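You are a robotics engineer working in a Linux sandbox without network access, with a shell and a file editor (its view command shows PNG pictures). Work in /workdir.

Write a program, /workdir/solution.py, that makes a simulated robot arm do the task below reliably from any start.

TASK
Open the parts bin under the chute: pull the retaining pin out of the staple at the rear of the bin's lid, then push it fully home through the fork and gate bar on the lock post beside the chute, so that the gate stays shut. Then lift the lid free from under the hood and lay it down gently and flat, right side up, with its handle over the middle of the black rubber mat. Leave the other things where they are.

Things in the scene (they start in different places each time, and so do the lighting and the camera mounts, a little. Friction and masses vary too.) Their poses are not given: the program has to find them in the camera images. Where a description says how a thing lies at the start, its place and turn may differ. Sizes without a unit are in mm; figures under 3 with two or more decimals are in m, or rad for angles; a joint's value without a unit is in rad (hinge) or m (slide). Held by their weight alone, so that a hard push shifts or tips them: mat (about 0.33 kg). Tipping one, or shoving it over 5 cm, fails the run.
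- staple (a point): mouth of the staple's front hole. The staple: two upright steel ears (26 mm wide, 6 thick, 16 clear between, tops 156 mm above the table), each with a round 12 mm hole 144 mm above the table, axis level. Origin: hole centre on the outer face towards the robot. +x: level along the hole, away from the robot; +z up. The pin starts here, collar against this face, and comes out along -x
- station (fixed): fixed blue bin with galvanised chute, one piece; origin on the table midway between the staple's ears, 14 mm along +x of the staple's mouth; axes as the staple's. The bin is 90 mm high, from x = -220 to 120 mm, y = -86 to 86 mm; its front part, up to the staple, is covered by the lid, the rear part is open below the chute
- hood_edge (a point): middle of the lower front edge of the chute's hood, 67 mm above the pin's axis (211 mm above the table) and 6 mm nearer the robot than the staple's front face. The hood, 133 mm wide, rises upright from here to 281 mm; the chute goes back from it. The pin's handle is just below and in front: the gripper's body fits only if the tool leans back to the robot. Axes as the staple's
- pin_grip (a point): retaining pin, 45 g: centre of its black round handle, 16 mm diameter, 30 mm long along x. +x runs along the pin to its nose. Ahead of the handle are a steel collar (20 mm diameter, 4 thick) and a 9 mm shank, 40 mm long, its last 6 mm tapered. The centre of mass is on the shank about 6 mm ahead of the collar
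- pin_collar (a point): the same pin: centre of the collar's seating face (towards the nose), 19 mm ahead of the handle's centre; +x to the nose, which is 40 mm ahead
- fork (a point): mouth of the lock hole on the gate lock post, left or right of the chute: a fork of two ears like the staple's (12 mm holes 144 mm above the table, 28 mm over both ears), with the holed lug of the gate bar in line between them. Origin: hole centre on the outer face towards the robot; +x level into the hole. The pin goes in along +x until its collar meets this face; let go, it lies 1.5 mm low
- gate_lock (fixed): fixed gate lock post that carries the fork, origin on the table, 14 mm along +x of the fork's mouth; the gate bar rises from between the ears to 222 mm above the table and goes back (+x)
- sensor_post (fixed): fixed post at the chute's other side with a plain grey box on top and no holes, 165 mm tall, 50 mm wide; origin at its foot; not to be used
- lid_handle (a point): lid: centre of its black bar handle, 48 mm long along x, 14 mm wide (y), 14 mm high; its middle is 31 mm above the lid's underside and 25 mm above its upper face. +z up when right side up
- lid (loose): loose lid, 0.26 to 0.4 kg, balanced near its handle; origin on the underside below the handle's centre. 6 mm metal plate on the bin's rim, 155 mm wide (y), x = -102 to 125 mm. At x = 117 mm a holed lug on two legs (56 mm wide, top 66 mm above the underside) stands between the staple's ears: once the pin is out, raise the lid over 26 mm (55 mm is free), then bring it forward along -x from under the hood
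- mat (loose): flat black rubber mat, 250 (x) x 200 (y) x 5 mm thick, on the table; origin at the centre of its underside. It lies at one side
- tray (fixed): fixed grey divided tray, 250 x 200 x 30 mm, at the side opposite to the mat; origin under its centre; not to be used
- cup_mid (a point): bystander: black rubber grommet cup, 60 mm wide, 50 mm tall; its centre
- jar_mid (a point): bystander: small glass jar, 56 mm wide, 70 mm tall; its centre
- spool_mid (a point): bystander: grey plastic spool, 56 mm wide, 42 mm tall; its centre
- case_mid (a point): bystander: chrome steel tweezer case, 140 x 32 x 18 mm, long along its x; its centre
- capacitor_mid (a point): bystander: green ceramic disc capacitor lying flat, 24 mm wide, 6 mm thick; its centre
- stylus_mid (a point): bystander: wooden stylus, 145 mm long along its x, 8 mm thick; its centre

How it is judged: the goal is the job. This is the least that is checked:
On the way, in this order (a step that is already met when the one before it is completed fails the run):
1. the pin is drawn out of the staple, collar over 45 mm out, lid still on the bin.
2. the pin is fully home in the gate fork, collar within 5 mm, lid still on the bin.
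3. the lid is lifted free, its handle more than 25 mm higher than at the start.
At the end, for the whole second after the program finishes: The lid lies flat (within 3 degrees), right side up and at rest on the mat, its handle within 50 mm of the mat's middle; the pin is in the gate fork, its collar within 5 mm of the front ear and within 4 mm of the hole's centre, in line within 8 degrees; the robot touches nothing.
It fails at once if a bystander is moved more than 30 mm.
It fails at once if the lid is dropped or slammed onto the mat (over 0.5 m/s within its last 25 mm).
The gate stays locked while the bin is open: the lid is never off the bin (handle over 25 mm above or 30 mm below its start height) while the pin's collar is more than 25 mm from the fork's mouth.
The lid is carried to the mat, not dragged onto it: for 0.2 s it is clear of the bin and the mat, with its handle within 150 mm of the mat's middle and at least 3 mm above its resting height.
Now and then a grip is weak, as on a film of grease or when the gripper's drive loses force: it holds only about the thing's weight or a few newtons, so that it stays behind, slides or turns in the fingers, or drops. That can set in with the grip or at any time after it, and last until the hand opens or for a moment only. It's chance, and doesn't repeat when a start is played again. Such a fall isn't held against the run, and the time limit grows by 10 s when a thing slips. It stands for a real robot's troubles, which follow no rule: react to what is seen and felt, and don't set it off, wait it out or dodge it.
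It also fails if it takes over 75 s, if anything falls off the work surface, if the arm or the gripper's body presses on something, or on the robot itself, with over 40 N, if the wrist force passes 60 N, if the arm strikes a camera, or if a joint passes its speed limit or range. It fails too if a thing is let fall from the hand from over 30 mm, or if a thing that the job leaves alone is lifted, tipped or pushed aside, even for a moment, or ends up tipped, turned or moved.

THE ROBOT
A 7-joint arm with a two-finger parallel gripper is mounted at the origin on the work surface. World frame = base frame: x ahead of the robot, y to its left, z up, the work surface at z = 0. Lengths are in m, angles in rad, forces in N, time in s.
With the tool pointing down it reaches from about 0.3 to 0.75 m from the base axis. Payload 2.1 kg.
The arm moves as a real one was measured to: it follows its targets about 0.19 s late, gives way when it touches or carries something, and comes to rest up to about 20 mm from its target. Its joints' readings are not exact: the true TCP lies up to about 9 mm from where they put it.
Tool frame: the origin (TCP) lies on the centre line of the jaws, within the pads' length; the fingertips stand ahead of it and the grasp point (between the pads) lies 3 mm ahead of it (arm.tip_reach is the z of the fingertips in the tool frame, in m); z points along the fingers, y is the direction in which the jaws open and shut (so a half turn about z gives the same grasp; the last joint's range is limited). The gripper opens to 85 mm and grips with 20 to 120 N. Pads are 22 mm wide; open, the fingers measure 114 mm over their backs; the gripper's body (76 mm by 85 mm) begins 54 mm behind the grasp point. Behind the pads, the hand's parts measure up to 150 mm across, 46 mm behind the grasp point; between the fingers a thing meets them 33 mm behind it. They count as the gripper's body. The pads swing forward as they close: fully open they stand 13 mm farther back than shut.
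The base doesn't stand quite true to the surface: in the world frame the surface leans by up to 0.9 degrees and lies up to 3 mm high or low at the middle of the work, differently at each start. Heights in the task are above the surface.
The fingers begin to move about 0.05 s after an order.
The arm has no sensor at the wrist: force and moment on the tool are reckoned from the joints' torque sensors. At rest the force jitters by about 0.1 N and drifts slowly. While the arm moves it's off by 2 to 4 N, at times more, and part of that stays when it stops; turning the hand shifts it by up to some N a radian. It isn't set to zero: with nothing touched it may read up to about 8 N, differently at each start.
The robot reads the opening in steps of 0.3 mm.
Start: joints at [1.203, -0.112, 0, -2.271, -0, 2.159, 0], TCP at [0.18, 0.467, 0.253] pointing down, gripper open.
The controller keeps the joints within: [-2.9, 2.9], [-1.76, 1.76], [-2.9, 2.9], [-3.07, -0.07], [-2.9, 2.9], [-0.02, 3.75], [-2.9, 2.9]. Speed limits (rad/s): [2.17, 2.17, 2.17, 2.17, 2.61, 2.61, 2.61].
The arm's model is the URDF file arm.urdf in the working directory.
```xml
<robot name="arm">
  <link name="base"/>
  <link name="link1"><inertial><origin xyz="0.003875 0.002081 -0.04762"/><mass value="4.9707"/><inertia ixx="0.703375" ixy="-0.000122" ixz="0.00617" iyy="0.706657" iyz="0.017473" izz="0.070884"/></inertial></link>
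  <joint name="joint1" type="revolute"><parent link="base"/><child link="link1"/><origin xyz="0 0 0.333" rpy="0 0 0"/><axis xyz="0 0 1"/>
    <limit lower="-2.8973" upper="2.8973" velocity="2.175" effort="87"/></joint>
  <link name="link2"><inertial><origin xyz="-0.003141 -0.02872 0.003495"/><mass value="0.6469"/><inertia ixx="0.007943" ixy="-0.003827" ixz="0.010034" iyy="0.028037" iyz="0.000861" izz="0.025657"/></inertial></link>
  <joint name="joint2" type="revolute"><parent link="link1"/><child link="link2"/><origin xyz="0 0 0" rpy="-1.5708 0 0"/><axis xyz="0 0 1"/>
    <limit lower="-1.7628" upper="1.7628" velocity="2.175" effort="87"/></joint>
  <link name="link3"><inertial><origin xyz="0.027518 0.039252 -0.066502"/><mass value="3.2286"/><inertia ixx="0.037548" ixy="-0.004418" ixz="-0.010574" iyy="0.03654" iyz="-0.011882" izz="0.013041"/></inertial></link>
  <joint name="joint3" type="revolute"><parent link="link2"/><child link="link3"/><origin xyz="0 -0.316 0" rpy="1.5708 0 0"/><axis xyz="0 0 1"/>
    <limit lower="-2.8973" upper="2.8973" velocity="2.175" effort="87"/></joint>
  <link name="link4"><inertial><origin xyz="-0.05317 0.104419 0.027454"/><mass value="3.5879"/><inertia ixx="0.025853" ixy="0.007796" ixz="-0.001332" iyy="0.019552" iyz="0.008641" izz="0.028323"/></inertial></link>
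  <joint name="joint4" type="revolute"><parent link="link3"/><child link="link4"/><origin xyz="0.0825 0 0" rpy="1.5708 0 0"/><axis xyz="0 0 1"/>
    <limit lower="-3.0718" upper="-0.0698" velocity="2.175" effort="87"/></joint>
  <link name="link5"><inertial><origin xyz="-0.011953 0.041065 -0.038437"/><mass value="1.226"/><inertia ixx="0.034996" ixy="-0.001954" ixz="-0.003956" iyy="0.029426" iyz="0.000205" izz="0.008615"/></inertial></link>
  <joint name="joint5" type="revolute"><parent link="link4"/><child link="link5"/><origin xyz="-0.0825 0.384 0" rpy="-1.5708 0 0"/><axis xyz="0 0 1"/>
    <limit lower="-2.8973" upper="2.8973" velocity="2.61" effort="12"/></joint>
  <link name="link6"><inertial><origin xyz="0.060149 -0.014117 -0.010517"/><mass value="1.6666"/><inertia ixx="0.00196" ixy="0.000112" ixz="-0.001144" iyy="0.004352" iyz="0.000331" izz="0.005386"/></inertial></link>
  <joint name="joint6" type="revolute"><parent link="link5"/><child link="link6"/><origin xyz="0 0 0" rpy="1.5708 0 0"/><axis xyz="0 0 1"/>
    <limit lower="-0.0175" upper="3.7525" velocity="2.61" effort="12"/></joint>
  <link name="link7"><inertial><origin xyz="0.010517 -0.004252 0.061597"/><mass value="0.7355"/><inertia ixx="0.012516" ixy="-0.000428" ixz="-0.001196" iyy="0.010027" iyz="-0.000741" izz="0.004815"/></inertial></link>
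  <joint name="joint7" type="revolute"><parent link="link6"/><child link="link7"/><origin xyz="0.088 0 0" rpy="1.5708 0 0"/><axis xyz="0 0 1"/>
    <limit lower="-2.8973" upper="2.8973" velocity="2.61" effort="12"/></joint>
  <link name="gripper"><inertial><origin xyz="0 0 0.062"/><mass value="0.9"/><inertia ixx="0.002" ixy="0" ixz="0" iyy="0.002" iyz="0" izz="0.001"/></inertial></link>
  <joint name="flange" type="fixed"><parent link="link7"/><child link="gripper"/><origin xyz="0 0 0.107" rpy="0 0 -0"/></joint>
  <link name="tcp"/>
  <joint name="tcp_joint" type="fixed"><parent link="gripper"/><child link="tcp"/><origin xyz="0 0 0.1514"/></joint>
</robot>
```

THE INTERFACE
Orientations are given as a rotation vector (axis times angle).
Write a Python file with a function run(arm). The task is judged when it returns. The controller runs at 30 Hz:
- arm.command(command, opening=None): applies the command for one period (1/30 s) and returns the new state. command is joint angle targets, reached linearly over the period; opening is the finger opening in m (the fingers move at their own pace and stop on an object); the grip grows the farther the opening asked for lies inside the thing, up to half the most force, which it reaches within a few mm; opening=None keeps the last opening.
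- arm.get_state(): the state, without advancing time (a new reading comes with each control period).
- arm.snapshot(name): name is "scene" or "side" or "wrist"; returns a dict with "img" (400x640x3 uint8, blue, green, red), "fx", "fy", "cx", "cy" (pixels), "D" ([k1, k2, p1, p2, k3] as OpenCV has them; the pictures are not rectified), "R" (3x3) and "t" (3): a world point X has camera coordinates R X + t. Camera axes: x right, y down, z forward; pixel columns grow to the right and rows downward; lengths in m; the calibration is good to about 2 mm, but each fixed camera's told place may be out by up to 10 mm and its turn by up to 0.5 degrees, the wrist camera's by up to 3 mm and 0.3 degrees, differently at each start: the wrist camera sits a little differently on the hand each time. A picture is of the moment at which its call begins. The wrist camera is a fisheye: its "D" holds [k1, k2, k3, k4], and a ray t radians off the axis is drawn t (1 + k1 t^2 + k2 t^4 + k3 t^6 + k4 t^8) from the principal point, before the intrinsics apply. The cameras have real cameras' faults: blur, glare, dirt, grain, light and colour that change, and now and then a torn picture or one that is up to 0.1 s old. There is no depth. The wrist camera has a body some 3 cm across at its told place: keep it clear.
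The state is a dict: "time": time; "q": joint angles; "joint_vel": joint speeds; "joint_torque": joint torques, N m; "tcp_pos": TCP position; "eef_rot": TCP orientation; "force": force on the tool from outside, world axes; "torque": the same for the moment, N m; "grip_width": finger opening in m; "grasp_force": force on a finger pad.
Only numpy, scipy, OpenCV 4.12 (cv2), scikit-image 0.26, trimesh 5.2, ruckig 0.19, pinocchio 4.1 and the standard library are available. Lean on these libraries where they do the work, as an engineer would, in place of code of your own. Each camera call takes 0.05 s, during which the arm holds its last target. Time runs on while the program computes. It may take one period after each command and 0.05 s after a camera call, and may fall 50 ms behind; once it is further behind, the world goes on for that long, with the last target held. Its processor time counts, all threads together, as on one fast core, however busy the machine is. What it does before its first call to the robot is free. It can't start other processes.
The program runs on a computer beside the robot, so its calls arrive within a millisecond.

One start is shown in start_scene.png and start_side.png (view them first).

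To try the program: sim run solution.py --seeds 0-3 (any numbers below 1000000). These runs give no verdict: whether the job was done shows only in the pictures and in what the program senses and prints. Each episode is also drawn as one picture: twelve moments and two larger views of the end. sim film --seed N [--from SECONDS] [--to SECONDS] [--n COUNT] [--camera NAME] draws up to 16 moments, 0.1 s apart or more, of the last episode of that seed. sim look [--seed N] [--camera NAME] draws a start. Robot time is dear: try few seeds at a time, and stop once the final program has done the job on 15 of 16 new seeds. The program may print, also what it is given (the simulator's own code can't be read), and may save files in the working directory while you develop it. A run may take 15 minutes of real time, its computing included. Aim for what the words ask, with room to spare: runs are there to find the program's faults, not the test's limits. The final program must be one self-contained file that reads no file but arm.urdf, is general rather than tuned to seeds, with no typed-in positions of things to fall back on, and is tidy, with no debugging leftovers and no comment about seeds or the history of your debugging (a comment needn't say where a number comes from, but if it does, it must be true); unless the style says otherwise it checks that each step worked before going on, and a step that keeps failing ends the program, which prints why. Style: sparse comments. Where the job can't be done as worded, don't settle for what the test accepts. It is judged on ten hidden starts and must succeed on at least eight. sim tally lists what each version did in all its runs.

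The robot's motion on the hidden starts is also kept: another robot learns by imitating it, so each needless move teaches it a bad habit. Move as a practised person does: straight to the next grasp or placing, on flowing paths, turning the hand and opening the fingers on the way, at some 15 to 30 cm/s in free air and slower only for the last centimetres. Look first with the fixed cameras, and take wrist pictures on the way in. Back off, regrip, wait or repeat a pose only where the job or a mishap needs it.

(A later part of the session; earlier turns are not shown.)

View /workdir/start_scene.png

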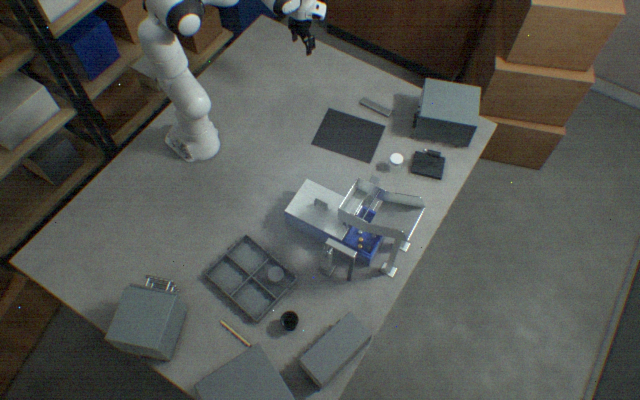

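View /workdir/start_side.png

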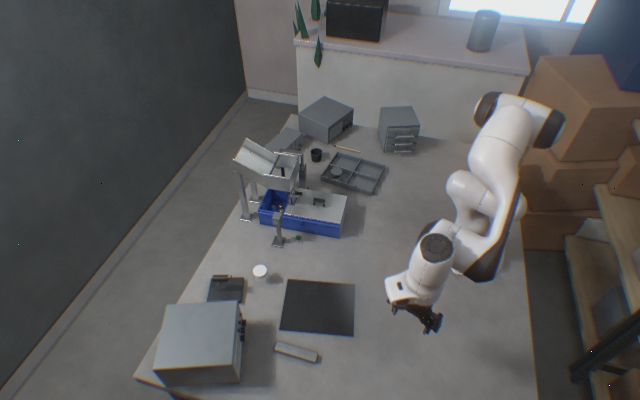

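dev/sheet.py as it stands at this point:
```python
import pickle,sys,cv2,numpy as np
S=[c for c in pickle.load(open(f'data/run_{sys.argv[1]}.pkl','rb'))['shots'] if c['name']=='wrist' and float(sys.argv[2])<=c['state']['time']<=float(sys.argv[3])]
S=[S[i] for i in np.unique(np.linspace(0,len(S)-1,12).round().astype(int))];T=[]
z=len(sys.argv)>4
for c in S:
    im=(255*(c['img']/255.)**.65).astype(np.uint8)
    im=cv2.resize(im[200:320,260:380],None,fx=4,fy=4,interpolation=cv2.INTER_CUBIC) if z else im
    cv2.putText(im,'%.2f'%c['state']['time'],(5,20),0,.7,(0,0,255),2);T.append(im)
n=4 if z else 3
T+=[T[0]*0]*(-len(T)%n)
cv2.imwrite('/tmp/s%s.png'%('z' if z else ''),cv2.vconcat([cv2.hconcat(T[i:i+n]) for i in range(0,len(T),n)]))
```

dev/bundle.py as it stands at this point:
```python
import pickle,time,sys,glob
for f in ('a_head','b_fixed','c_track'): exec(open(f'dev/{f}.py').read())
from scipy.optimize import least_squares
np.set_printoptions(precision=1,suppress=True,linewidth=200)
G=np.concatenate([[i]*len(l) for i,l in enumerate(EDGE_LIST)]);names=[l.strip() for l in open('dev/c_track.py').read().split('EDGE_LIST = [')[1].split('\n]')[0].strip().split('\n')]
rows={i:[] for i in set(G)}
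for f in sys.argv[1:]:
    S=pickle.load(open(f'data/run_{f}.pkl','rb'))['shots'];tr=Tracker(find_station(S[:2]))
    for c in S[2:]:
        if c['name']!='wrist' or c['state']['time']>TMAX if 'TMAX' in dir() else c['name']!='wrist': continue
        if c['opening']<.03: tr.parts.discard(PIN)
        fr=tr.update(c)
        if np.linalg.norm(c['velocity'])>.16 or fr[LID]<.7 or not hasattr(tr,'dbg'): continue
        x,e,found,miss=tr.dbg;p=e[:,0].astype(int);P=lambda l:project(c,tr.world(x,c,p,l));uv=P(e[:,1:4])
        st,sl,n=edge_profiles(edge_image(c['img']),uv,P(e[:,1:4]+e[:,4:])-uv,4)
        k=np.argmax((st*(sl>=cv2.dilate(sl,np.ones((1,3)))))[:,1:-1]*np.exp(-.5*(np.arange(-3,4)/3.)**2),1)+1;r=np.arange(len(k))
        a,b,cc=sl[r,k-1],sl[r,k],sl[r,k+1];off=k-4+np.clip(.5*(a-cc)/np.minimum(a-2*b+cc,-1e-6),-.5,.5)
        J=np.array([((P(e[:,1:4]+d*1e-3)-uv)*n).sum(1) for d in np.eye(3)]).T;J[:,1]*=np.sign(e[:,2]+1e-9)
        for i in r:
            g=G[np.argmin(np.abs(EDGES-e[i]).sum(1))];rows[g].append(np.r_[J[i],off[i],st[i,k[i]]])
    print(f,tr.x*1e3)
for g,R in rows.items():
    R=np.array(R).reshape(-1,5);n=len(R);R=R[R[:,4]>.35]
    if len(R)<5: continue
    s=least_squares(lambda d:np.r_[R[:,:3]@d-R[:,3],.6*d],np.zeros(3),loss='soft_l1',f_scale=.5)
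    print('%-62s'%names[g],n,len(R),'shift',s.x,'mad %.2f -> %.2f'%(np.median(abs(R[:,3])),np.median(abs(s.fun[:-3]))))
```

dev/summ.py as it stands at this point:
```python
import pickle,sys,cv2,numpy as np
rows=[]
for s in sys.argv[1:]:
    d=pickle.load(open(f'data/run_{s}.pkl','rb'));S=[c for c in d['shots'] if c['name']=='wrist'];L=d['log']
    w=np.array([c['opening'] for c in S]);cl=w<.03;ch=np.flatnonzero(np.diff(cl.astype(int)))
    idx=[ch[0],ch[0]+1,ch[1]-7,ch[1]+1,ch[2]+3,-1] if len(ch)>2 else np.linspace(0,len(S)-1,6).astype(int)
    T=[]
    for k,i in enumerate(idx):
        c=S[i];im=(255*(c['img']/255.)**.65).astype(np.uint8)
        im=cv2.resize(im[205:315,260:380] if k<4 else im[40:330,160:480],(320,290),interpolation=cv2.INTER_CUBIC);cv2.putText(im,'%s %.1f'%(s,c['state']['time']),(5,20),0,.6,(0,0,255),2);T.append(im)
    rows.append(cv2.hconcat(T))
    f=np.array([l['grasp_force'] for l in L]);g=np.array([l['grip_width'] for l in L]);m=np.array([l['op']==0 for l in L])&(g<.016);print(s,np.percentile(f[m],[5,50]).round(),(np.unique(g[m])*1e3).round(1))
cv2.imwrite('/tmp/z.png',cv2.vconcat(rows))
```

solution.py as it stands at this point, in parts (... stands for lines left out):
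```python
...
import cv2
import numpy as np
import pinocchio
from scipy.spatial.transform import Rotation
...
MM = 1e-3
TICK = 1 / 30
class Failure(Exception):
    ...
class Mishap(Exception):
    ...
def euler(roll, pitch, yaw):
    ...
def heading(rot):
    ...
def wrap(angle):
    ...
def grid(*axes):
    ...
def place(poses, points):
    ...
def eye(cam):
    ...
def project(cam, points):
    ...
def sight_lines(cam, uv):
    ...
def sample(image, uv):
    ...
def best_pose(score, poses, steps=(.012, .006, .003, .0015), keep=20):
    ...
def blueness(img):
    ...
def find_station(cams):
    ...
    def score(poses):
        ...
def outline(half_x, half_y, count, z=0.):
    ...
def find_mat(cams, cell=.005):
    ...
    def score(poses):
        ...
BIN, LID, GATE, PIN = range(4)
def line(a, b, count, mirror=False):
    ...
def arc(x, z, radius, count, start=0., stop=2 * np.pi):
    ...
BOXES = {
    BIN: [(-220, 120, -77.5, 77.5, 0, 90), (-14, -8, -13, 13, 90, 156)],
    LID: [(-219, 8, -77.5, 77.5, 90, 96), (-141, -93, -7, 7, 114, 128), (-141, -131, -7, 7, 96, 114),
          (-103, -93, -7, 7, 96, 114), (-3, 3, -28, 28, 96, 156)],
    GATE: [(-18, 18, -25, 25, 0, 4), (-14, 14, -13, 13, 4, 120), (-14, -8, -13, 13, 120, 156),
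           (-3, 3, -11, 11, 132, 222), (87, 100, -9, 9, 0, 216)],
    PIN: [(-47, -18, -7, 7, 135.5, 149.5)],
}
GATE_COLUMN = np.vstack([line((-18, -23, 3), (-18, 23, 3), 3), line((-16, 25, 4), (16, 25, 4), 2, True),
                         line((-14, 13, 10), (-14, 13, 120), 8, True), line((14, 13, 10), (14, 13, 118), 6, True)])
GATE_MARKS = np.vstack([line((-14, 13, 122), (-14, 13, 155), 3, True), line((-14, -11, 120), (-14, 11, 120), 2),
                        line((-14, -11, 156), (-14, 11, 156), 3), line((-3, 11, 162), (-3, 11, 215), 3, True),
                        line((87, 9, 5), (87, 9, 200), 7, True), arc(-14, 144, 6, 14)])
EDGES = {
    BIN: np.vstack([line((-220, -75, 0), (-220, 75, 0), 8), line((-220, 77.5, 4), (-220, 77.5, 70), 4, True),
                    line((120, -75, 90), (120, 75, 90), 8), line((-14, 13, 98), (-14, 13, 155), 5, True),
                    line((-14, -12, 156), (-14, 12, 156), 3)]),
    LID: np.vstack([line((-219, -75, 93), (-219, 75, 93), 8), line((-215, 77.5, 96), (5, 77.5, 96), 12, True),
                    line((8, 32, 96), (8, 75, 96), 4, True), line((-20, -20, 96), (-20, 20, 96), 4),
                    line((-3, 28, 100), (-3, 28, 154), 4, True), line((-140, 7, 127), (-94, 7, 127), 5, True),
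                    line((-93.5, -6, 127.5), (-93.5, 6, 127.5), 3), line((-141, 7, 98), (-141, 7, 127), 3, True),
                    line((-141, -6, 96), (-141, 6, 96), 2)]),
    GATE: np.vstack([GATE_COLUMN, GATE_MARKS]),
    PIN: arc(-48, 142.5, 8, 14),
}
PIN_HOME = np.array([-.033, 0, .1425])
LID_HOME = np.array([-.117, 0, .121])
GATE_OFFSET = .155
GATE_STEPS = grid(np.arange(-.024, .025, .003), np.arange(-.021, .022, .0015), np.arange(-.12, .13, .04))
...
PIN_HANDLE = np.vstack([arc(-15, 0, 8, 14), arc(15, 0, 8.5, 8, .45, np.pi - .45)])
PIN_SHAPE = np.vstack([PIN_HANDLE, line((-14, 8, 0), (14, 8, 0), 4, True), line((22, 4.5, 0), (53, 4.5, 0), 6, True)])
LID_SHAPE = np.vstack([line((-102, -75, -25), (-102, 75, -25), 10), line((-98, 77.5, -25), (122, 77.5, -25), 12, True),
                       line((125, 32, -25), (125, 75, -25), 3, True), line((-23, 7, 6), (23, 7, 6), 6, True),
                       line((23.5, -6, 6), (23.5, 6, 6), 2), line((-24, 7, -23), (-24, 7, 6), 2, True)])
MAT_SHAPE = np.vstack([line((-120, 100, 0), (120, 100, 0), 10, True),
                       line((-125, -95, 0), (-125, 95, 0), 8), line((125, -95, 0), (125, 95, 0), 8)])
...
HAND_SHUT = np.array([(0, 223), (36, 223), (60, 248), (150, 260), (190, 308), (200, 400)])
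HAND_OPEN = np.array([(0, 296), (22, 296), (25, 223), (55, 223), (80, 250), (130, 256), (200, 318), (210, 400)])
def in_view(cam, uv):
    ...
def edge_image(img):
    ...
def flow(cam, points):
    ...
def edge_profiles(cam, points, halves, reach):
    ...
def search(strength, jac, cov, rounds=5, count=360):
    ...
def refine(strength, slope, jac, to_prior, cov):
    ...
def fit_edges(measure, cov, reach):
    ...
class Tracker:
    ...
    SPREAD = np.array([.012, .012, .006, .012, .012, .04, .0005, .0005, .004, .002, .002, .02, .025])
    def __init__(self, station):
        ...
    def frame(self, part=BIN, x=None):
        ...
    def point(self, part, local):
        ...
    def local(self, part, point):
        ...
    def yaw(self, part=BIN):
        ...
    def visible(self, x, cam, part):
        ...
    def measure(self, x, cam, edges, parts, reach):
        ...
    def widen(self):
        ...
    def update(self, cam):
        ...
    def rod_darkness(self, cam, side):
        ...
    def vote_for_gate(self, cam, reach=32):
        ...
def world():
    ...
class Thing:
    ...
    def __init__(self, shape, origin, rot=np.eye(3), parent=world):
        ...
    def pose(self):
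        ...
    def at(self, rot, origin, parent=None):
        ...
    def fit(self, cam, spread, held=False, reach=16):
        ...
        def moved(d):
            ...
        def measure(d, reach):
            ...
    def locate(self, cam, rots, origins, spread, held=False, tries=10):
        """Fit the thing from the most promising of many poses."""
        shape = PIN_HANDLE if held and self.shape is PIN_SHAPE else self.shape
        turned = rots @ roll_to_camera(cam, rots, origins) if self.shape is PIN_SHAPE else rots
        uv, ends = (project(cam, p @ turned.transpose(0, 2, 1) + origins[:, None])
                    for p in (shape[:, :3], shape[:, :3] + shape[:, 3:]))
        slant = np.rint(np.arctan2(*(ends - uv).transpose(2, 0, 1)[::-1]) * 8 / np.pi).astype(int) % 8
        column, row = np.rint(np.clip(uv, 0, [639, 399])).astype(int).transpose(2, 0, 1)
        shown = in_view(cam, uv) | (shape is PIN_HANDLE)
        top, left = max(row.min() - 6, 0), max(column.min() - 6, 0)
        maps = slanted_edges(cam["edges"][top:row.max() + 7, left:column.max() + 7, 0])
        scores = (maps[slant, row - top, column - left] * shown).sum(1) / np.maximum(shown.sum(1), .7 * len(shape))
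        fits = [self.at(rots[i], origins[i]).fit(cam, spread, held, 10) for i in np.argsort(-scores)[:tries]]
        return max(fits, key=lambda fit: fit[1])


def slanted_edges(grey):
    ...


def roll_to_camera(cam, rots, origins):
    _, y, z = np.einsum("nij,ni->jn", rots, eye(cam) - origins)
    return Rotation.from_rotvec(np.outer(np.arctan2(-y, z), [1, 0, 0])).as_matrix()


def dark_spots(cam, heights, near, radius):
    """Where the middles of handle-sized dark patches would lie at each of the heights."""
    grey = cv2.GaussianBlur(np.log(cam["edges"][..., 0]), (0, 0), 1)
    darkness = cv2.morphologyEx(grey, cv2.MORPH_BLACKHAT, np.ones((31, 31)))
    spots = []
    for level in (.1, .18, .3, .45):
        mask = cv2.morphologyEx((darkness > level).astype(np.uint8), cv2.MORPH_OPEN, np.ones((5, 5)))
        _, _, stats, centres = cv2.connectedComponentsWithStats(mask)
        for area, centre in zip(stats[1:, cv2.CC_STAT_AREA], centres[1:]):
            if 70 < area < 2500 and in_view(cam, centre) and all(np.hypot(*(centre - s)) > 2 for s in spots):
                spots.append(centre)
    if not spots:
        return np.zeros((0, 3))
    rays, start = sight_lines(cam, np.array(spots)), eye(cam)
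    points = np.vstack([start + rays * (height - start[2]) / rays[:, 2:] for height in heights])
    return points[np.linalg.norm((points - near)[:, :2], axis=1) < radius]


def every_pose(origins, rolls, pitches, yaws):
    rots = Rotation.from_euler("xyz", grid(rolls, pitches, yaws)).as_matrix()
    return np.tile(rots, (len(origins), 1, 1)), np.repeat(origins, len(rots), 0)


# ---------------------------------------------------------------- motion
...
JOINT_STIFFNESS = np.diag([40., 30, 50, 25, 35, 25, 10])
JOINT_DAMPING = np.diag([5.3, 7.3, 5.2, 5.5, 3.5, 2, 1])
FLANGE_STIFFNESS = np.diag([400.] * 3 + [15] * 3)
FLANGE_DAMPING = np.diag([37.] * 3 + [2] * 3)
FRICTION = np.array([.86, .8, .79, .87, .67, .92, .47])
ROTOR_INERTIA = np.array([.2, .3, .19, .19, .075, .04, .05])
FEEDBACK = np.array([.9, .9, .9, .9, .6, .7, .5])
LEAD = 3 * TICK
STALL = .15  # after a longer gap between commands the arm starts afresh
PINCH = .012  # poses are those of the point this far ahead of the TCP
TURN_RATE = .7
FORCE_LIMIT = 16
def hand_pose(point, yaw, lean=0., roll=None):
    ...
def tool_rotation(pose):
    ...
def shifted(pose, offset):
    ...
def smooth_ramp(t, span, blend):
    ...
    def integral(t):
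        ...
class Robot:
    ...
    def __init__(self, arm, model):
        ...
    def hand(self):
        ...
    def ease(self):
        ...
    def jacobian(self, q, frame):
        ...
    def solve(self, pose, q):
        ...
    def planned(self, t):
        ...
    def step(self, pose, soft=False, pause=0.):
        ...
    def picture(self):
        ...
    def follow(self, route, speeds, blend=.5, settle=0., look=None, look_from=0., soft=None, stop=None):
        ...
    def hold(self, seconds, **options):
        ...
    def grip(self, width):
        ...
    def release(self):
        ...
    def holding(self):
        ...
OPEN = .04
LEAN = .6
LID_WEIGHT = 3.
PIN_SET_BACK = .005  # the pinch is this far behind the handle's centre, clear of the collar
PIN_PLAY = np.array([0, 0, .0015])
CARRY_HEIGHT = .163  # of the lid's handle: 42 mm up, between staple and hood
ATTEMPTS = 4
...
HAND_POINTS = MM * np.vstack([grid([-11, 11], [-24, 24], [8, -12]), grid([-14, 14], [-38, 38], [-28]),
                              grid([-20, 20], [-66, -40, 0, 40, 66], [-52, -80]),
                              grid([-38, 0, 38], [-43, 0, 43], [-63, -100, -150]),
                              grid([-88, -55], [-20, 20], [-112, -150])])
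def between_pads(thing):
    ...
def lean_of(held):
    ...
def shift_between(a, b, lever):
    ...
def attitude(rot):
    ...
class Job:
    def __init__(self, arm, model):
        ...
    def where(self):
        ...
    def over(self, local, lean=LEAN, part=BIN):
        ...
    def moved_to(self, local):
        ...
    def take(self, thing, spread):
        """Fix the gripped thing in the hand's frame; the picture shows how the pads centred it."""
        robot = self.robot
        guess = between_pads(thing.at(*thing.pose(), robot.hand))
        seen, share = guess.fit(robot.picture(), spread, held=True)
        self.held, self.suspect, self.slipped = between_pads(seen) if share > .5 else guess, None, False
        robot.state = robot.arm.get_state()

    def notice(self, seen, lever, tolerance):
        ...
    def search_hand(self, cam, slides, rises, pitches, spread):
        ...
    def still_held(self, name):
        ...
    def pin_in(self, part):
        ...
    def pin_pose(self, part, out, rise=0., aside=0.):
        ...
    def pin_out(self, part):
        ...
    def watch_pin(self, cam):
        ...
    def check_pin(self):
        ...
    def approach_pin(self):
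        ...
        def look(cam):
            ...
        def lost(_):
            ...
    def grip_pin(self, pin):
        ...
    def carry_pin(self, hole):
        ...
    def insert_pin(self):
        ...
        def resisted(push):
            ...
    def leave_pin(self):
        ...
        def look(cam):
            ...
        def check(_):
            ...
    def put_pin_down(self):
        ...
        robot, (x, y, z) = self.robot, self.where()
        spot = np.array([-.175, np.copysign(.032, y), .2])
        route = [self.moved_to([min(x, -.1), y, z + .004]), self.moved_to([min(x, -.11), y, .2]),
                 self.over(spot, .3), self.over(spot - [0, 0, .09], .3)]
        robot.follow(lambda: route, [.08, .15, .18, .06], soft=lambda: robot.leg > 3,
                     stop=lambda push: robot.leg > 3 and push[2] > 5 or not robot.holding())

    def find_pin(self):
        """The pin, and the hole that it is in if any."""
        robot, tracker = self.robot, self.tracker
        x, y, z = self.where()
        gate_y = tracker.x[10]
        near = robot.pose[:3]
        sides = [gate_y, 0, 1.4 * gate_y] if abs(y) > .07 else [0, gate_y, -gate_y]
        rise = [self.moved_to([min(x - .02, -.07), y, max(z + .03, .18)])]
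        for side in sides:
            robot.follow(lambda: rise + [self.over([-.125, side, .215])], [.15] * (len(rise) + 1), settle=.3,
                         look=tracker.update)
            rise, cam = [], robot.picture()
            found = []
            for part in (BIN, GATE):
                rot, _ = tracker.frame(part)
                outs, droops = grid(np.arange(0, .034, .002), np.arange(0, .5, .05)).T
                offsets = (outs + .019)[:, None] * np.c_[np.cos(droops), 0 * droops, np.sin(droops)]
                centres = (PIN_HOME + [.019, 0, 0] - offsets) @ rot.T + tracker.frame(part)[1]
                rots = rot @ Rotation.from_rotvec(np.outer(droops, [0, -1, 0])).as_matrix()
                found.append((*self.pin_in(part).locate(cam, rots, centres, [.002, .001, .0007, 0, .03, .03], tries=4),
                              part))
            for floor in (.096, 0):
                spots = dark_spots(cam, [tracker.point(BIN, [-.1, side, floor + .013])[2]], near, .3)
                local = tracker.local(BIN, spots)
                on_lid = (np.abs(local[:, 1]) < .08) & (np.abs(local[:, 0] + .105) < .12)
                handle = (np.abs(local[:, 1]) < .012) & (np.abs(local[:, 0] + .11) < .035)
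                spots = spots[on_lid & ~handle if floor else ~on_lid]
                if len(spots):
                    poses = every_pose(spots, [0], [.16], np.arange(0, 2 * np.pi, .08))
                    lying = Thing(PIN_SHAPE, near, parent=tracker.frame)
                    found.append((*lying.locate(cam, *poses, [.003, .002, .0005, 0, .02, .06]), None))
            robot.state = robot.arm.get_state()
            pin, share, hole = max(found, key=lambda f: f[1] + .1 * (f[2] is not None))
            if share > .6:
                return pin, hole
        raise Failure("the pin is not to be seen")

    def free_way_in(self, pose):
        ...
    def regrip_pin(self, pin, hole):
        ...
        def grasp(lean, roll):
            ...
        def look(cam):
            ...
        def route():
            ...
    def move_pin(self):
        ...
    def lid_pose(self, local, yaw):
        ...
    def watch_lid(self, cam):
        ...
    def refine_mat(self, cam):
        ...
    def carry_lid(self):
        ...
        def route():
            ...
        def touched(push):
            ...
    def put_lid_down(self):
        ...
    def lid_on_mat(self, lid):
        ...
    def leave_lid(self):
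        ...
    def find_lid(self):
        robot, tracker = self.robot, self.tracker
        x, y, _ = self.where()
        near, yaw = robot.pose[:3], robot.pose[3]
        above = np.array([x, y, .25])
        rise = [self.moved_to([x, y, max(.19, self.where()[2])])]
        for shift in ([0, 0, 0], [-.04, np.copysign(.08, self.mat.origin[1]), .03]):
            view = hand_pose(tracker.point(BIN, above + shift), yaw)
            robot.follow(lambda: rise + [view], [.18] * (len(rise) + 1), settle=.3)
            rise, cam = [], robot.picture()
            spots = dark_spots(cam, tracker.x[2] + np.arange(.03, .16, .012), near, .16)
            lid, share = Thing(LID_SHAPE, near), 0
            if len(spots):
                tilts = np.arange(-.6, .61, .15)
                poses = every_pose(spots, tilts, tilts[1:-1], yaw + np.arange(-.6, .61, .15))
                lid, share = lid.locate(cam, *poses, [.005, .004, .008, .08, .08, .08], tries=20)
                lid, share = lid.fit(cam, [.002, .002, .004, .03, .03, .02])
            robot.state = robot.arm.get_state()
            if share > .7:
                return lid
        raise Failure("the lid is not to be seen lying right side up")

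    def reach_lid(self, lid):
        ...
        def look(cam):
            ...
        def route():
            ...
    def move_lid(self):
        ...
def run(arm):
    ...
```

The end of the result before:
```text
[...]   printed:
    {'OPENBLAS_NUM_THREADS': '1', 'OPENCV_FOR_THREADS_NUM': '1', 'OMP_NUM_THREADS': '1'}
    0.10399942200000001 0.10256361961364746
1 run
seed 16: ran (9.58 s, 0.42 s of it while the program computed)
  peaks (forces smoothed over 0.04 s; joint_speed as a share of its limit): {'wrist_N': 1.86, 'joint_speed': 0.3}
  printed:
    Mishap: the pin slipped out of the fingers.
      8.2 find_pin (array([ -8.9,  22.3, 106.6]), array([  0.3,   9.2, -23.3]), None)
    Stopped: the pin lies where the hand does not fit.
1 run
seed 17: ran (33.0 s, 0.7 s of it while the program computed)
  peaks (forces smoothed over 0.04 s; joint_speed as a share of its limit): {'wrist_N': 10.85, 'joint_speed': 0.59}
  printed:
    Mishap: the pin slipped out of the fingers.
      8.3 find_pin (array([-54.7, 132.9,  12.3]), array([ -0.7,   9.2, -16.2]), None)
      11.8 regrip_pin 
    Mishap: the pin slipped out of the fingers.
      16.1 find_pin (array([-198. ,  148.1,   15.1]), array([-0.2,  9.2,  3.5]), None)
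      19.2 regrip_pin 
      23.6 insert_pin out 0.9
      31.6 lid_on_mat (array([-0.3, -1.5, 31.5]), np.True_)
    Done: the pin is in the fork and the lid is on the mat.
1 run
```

```bash
cd /workdir; python dev/sheet.py 16 5.4 10; cp /tmp/s.png /tmp/s1.png; python dev/sheet.py 17 8 23
```

View /tmp/s1.png

View /tmp/s.png

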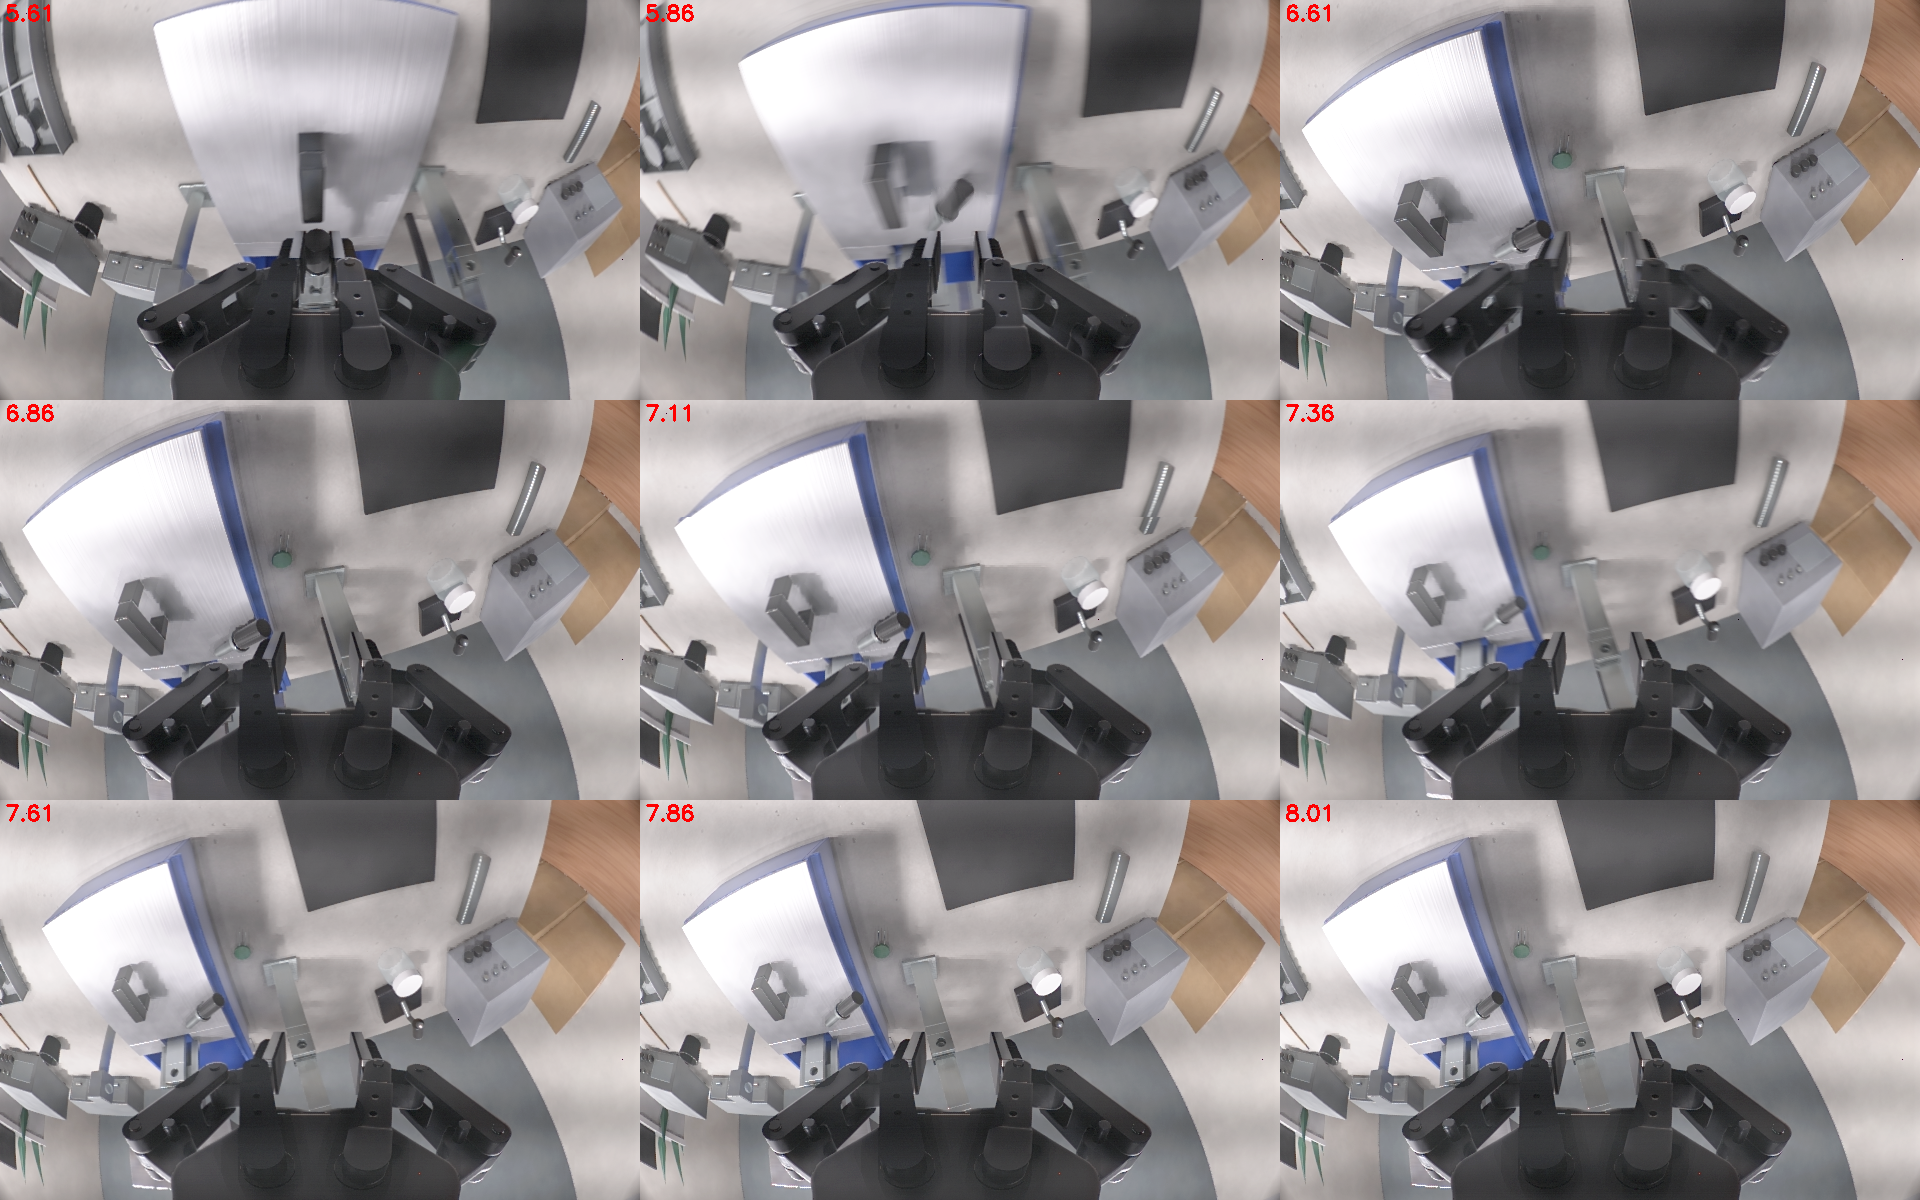

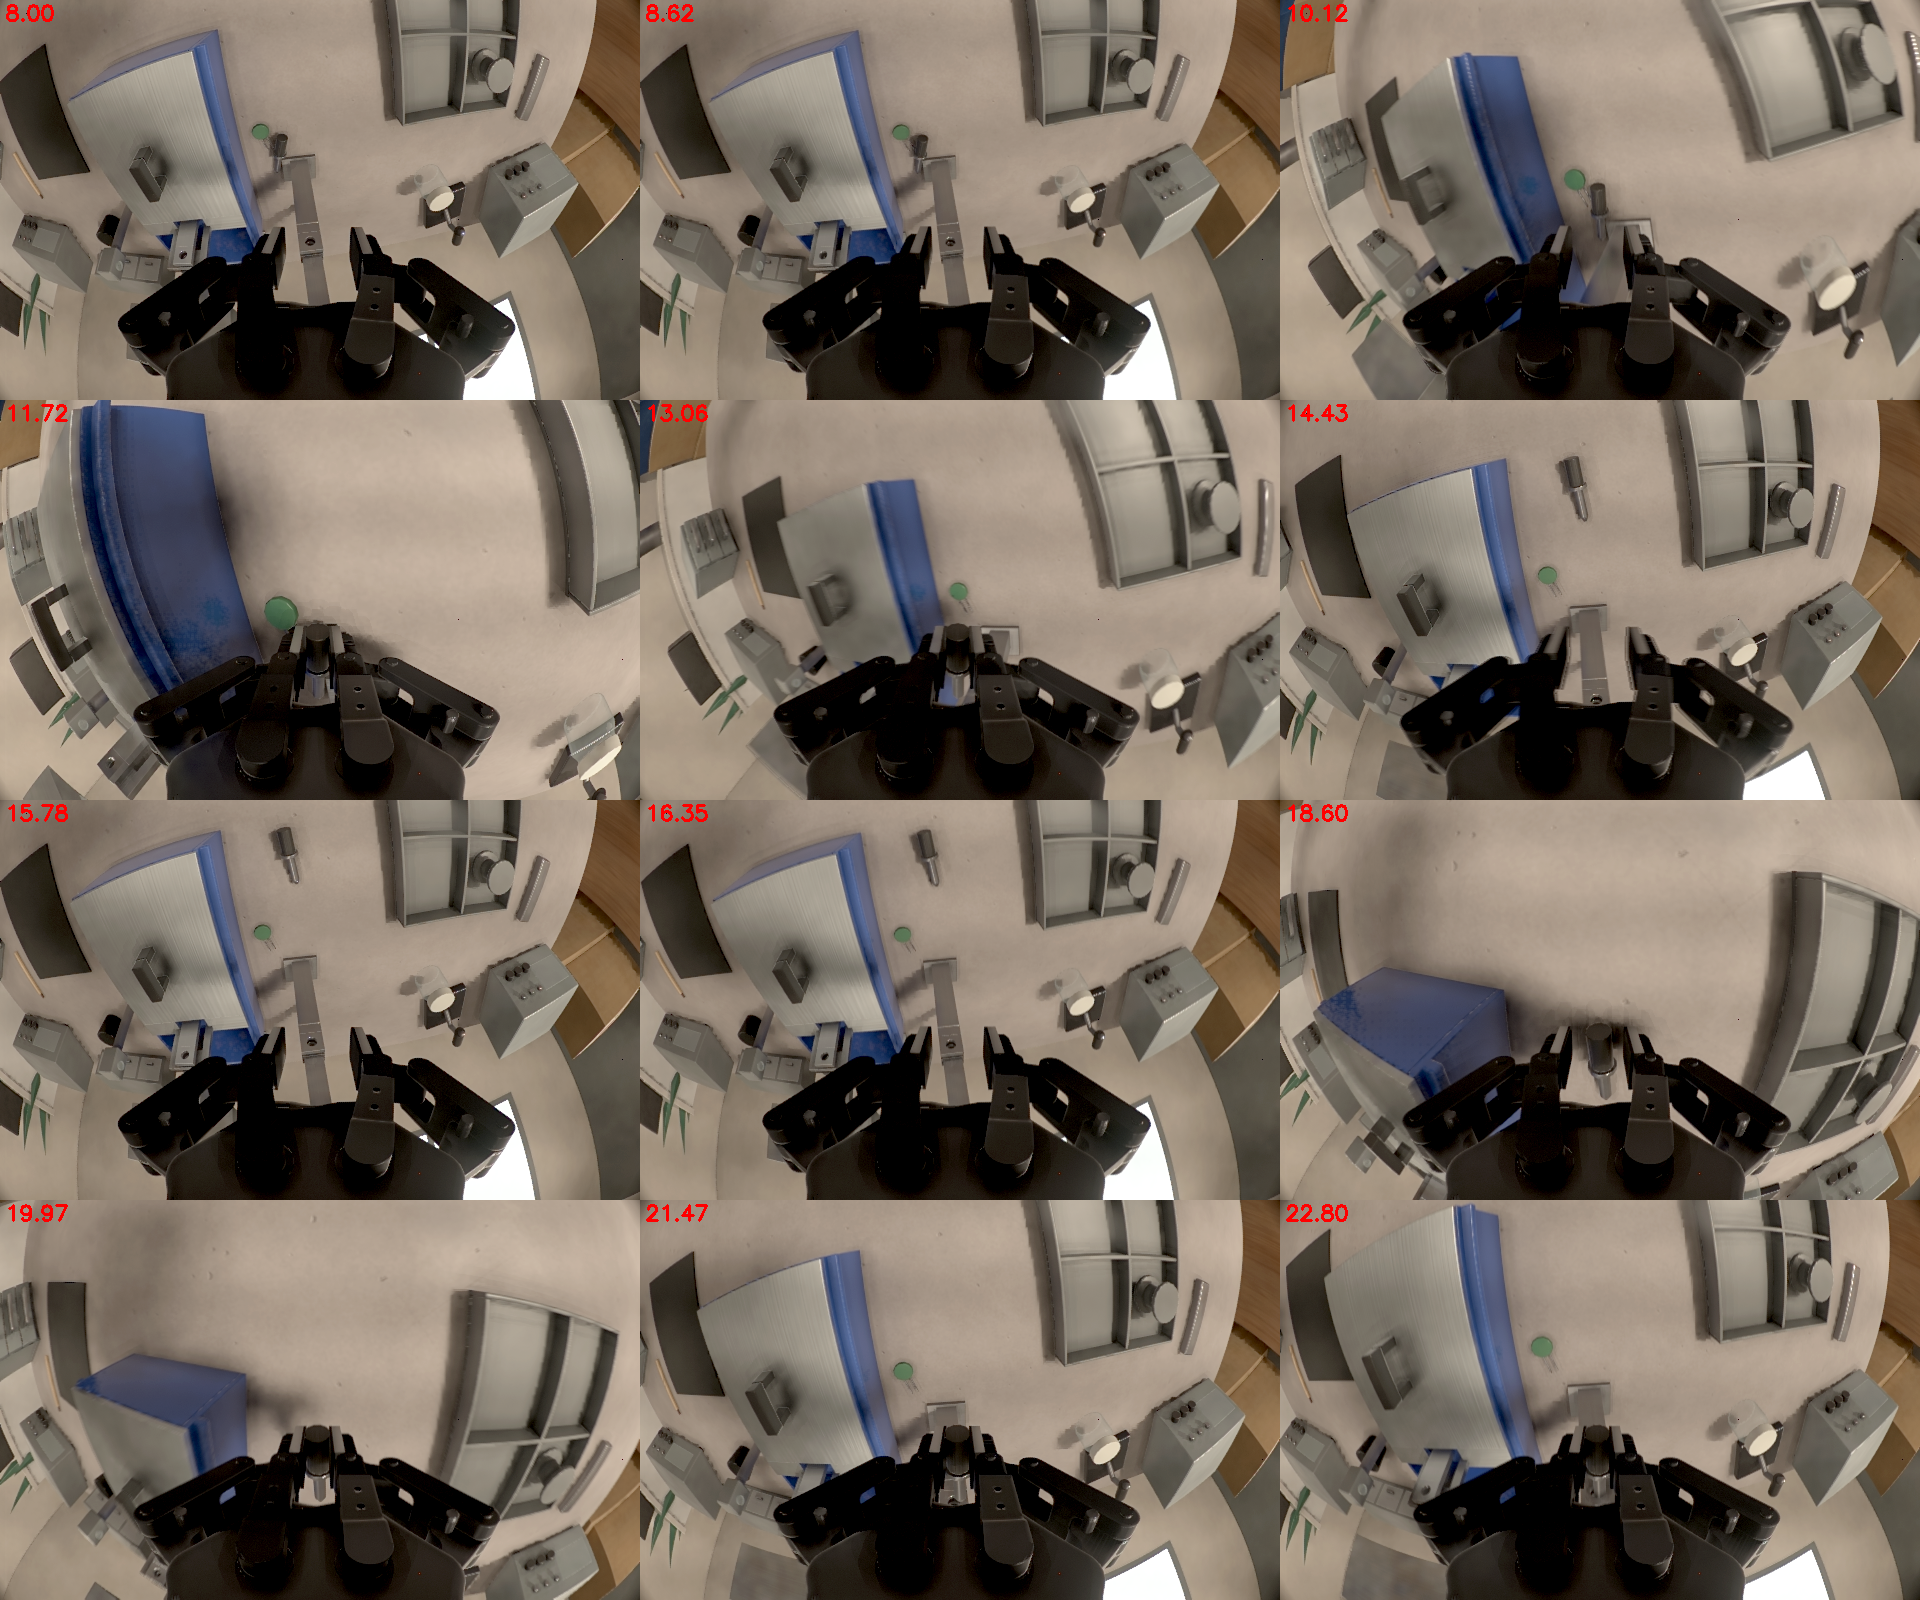

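```bash
cd /workdir; python - <<'E'
s=open('dev/c_track.py').read()
a=s.index('def dark_spots');b=s.index('def every_pose')
s=s[:a]+'''def darkness(cam):
    """How much darker than its surroundings each pixel of a narrow dark patch is."""
    grey = cv2.GaussianBlur(np.log(cam["edges"][..., 0]), (0, 0), 1)
    return cv2.morphologyEx(grey, cv2.MORPH_BLACKHAT, np.ones((31, 31)))


def dark_spots(cam, heights, near, radius, shape):
    """Where the middles of dark patches would lie at each height: all cores, or only lone patches."""
    dark, spots = darkness(cam), [np.zeros((0, 2))]
    for level in (.1, .18, .3, .45):
        mask = cv2.erode((dark > level).astype(np.uint8), np.ones((5, 5)))
        _, _, stats, centres = cv2.connectedComponentsWithStats(mask)
        spots.append(centres[1:][stats[1:, cv2.CC_STAT_AREA] > 20])
        if shape is PIN_SHAPE and level == .1:
            spots.append(np.argwhere(cv2.erode(mask, np.ones((3, 3)))[::4, ::4])[:, ::-1] * 4.)
    spots = np.vstack(spots)
    spots = spots[np.unique(np.rint(spots / 3), axis=0, return_index=True)[1]]
    rays, start = sight_lines(cam, spots[in_view(cam, spots)]), eye(cam)
    points = np.vstack([start + rays * (height - start[2]) / rays[:, 2:] for height in heights])
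    return points[np.linalg.norm((points - near)[:, :2], axis=1) < radius]


'''+s[b:]
s=s.replace('''        fits = [self.at(rots[i], origins[i]).fit(cam, spread, held, 10) for i in np.argsort(-scores)[:tries]]
        return max(fits, key=lambda fit: fit[1])''','''        fits = []
        for _ in range(tries):
            i = scores.argmax()
            fits.append(self.at(rots[i], origins[i]).fit(cam, spread, held, 10))
            scores[(np.linalg.norm(origins - origins[i], axis=1) < .006) & ((rots * rots[i]).sum((1, 2)) > 2.96)] = -1
        return max(fits, key=lambda fit: fit[1])''')
open('dev/c_track.py','w').write(s)
s=open('dev/e_job.py').read()
a=s.index('            found = []\n');b=s.index('            robot.state = robot.arm.get_state()\n            pin, share, hole')
s=s[:a]+"            found = [self.pin_in_hole(cam, BIN), self.pin_in_hole(cam, GATE),\n                     self.pin_lying(cam, near, .096), self.pin_lying(cam, near, 0)]\n"+s[b:]
s=s.replace('''    def find_pin(self):''','''    def pin_in_hole(self, cam, part):
        rot, origin = self.tracker.frame(part)
        outs, droops = grid(np.arange(0, .034, .002), np.arange(0, .5, .05)).T
        offsets = (outs + .019)[:, None] * np.c_[np.cos(droops), 0 * droops, np.sin(droops)]
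        centres = (PIN_HOME + [.019, 0, 0] - offsets) @ rot.T + origin
        rots = rot @ Rotation.from_rotvec(np.outer(droops, [0, -1, 0])).as_matrix()
        return *self.pin_in(part).locate(cam, rots, centres, [.002, .001, .0007, 0, .03, .03], tries=4), part

    def pin_lying(self, cam, near, floor):
        """On its collar and its nose, on the lid or on the table."""
        tracker = self.tracker
        height = tracker.point(BIN, [-.1, self.where()[1], floor + .013])[2]
        spots = dark_spots(cam, [height], near, .2, PIN_SHAPE)
        x, y, _ = tracker.local(BIN, spots).T
        if floor:
            free = (abs(y) < .095) & (x > -.235) & (x < -.02) & ((abs(y) > .012) | (abs(x + .117) > .03))
        else:
            free = (abs(y) > .082) | (x < -.225)
        if not free.any():
            return None, 0, None
        poses = every_pose(spots[free], [0], [.16], np.arange(0, 2 * np.pi, .1))
        lying = Thing(PIN_SHAPE, near, parent=tracker.frame)
        return *lying.locate(cam, *poses, [.003, .002, .0005, 0, .02, .06]), None

    def find_pin(self):''').replace("near, .16)","near, .16, LID_SHAPE)")
open('dev/e_job.py','w').write(s)
E
cat dev/[a-e]_*.py > solution.py; cat > dev/t5.py <<'E'
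import pickle,time,sys
exec(open('solution.py').read())
np.set_printoptions(precision=0,suppress=True,linewidth=220)
for s,ts in ((15,[7.8,8.1]),(16,[7.6,8]),(17,[7.9,15.7]),(12,[3.1,9.1]),(7,[3.2,9.4]),(6,[3,9.1]),(9,[3.1,9.2]),(14,[3.1])):
    S=pickle.load(open(f'data/run_{s}.pkl','rb'))['shots'];j=Job.__new__(Job);j.tracker=tr=Tracker(find_station(S[:2]))
    for c in S[2:]:
        c['edges']=edge_image(c['img'])
        if c['opening']<.03: tr.parts.discard(PIN)
        tr.update(c)
        if ts and c['state']['time']>=ts[0]:
            ts.pop(0);j.where=lambda:tr.local(BIN,c['hand'][1]);t=time.time();n=c['hand'][1]
            F=[j.pin_in_hole(c,BIN),j.pin_in_hole(c,GATE),j.pin_lying(c,n,.096),j.pin_lying(c,n,0)]
            print(s,'%.1f'%c['state']['time'],'%.1fs'%(time.time()-t),*['| %.2f %s %d d%.2f'%(f,tr.local(BIN,p.pose()[1])*1e3,heading(p.pose()[0])*57,sample(darkness(c),project(c,p.pose()[1]+np.outer([-.01,0,.01],p.pose()[0][:,0]))).mean()) if p else '| -' for p,f,h in F])
E
OMP_NUM_THREADS=1 python dev/t5.py
```

```text
15 7.9 0.5s | 0.59 [-44.   0. 138.] -10 d0.02 | 0.43 [-31. 160. 130.] -11 d0.35 | 0.64 [-29.  89. 108.] 174 d0.28 | 0.71 [ -9. 122.  11.] 97 d0.44
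15 8.1 0.3s | 0.59 [-42.  -1. 137.] -9 d0.01 | 0.26 [-34. 160. 128.] -11 d0.37 | 0.62 [-37.  89. 108.] 174 d0.25 | 0.79 [-12. 122.  12.] 109 d0.60
16 7.6 0.2s | 0.42 [-37.  -1. 136.] -3 d0.07 | 0.62 [-37. 159. 143.] -4 d0.12 | 0.81 [-72.  72. 108.] -57 d0.38 | 0.48 [-112.  216.   13.] 87 d0.21
16 8.0 0.2s | 0.50 [-42.   0. 138.] -3 d0.08 | 0.50 [-37. 159. 143.] -4 d0.12 | 0.79 [-72.  72. 108.] -57 d0.34 | 0.55 [18. 83. 11.] 81 d0.13
17 8.0 0.3s | 0.47 [-39.   0. 138.] -3 d0.16 | 0.52 [-65. 157. 133.] -2 d0.31 | 0.45 [-59.  90. 109.] -10 d0.18 | 0.81 [-55. 133.  12.] -16 d0.64
17 15.8 0.5s | 0.53 [-31.   0. 138.] -3 d0.07 | 0.50 [-59. 157. 128.] -3 d0.30 | 0.64 [-22.   3. 109.] 67 d0.32 | 0.69 [ 35. 159.  10.] -94 d0.26
12 3.3 0.2s | 0.57 [-32.   0. 143.] -7 d0.80 | 0.36 [-54. 161. 135.] -9 d0.71 | 0.57 [-94. -82. 108.] -6 d0.41 | 0.64 [ -13. -121.    9.] -7 d0.37
12 9.2 0.4s | 0.43 [-44.  -0. 136.] -6 d0.24 | 0.71 [-41. 156. 142.] -8 d0.66 | 0.50 [-29.  87. 106.] 171 d0.59 | 0.57 [ 40. 299.  10.] 90 d0.24
7 3.3 0.2s | 0.62 [-33.   0. 143.] -5 d0.19 | 0.62 [-33.   0. 143.] -5 d0.19 | 0.55 [-123.  -80.  111.] -7 d0.10 | 0.60 [-74. 186.   9.] 165 d0.29
7 9.4 1.0s | 0.48 [-38.  -1. 143.] -5 d0.08 | 0.76 [-35. 153. 141.] -7 d0.33 | 0.67 [-67.  86. 109.] -7 d0.30 | 0.62 [125. 182.   6.] -83 d0.25
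6 3.1 0.1s | 0.64 [-33.  -0. 143.] -2 d0.49 | 0.64 [-33.  -0. 143.] -2 d0.49 | 0.62 [-24.  -4. 109.] 68 d0.23 | 0.48 [  9. 167.  13.] 63 d0.17
6 9.3 0.2s | 0.45 [-51.   0. 133.] -2 d0.08 | 0.55 [ -23. -152.  142.] -1 d0.33 | 0.60 [-58. -95. 109.] 3 d0.18 | 0.58 [ 159. -151.   12.] 45 d0.43
9 3.2 0.2s | 0.57 [-32.  -0. 143.] 7 d0.35 | 0.57 [-32.  -0. 143.] 7 d0.35 | 0.55 [-19. -93. 108.] -23 d0.40 | 0.60 [ -38. -128.   12.] 5 d0.22
9 9.3 0.2s | 0.44 [-31.  -0. 143.] 6 d0.07 | 0.57 [ -25. -150.  143.] 6 d0.32 | 0.62 [-28.  22. 112.] 89 d0.22 | 0.56 [ 162. -179.   13.] 95 d0.43
Traceback (most recent call last):
  File "/workdir/dev/t5.py", line 5, in <module>
    S=pickle.load(open(f'data/run_{s}.pkl','rb'))['shots'];j=Job.__new__(Job);j.tracker=tr=Tracker(find_station(S[:2]))
      ~~~~~~~~~~~^^^^^^^^^^^^^^^^^^^^^^^^^^^^^^^^
_pickle.UnpicklingError: pickle data was truncated
```

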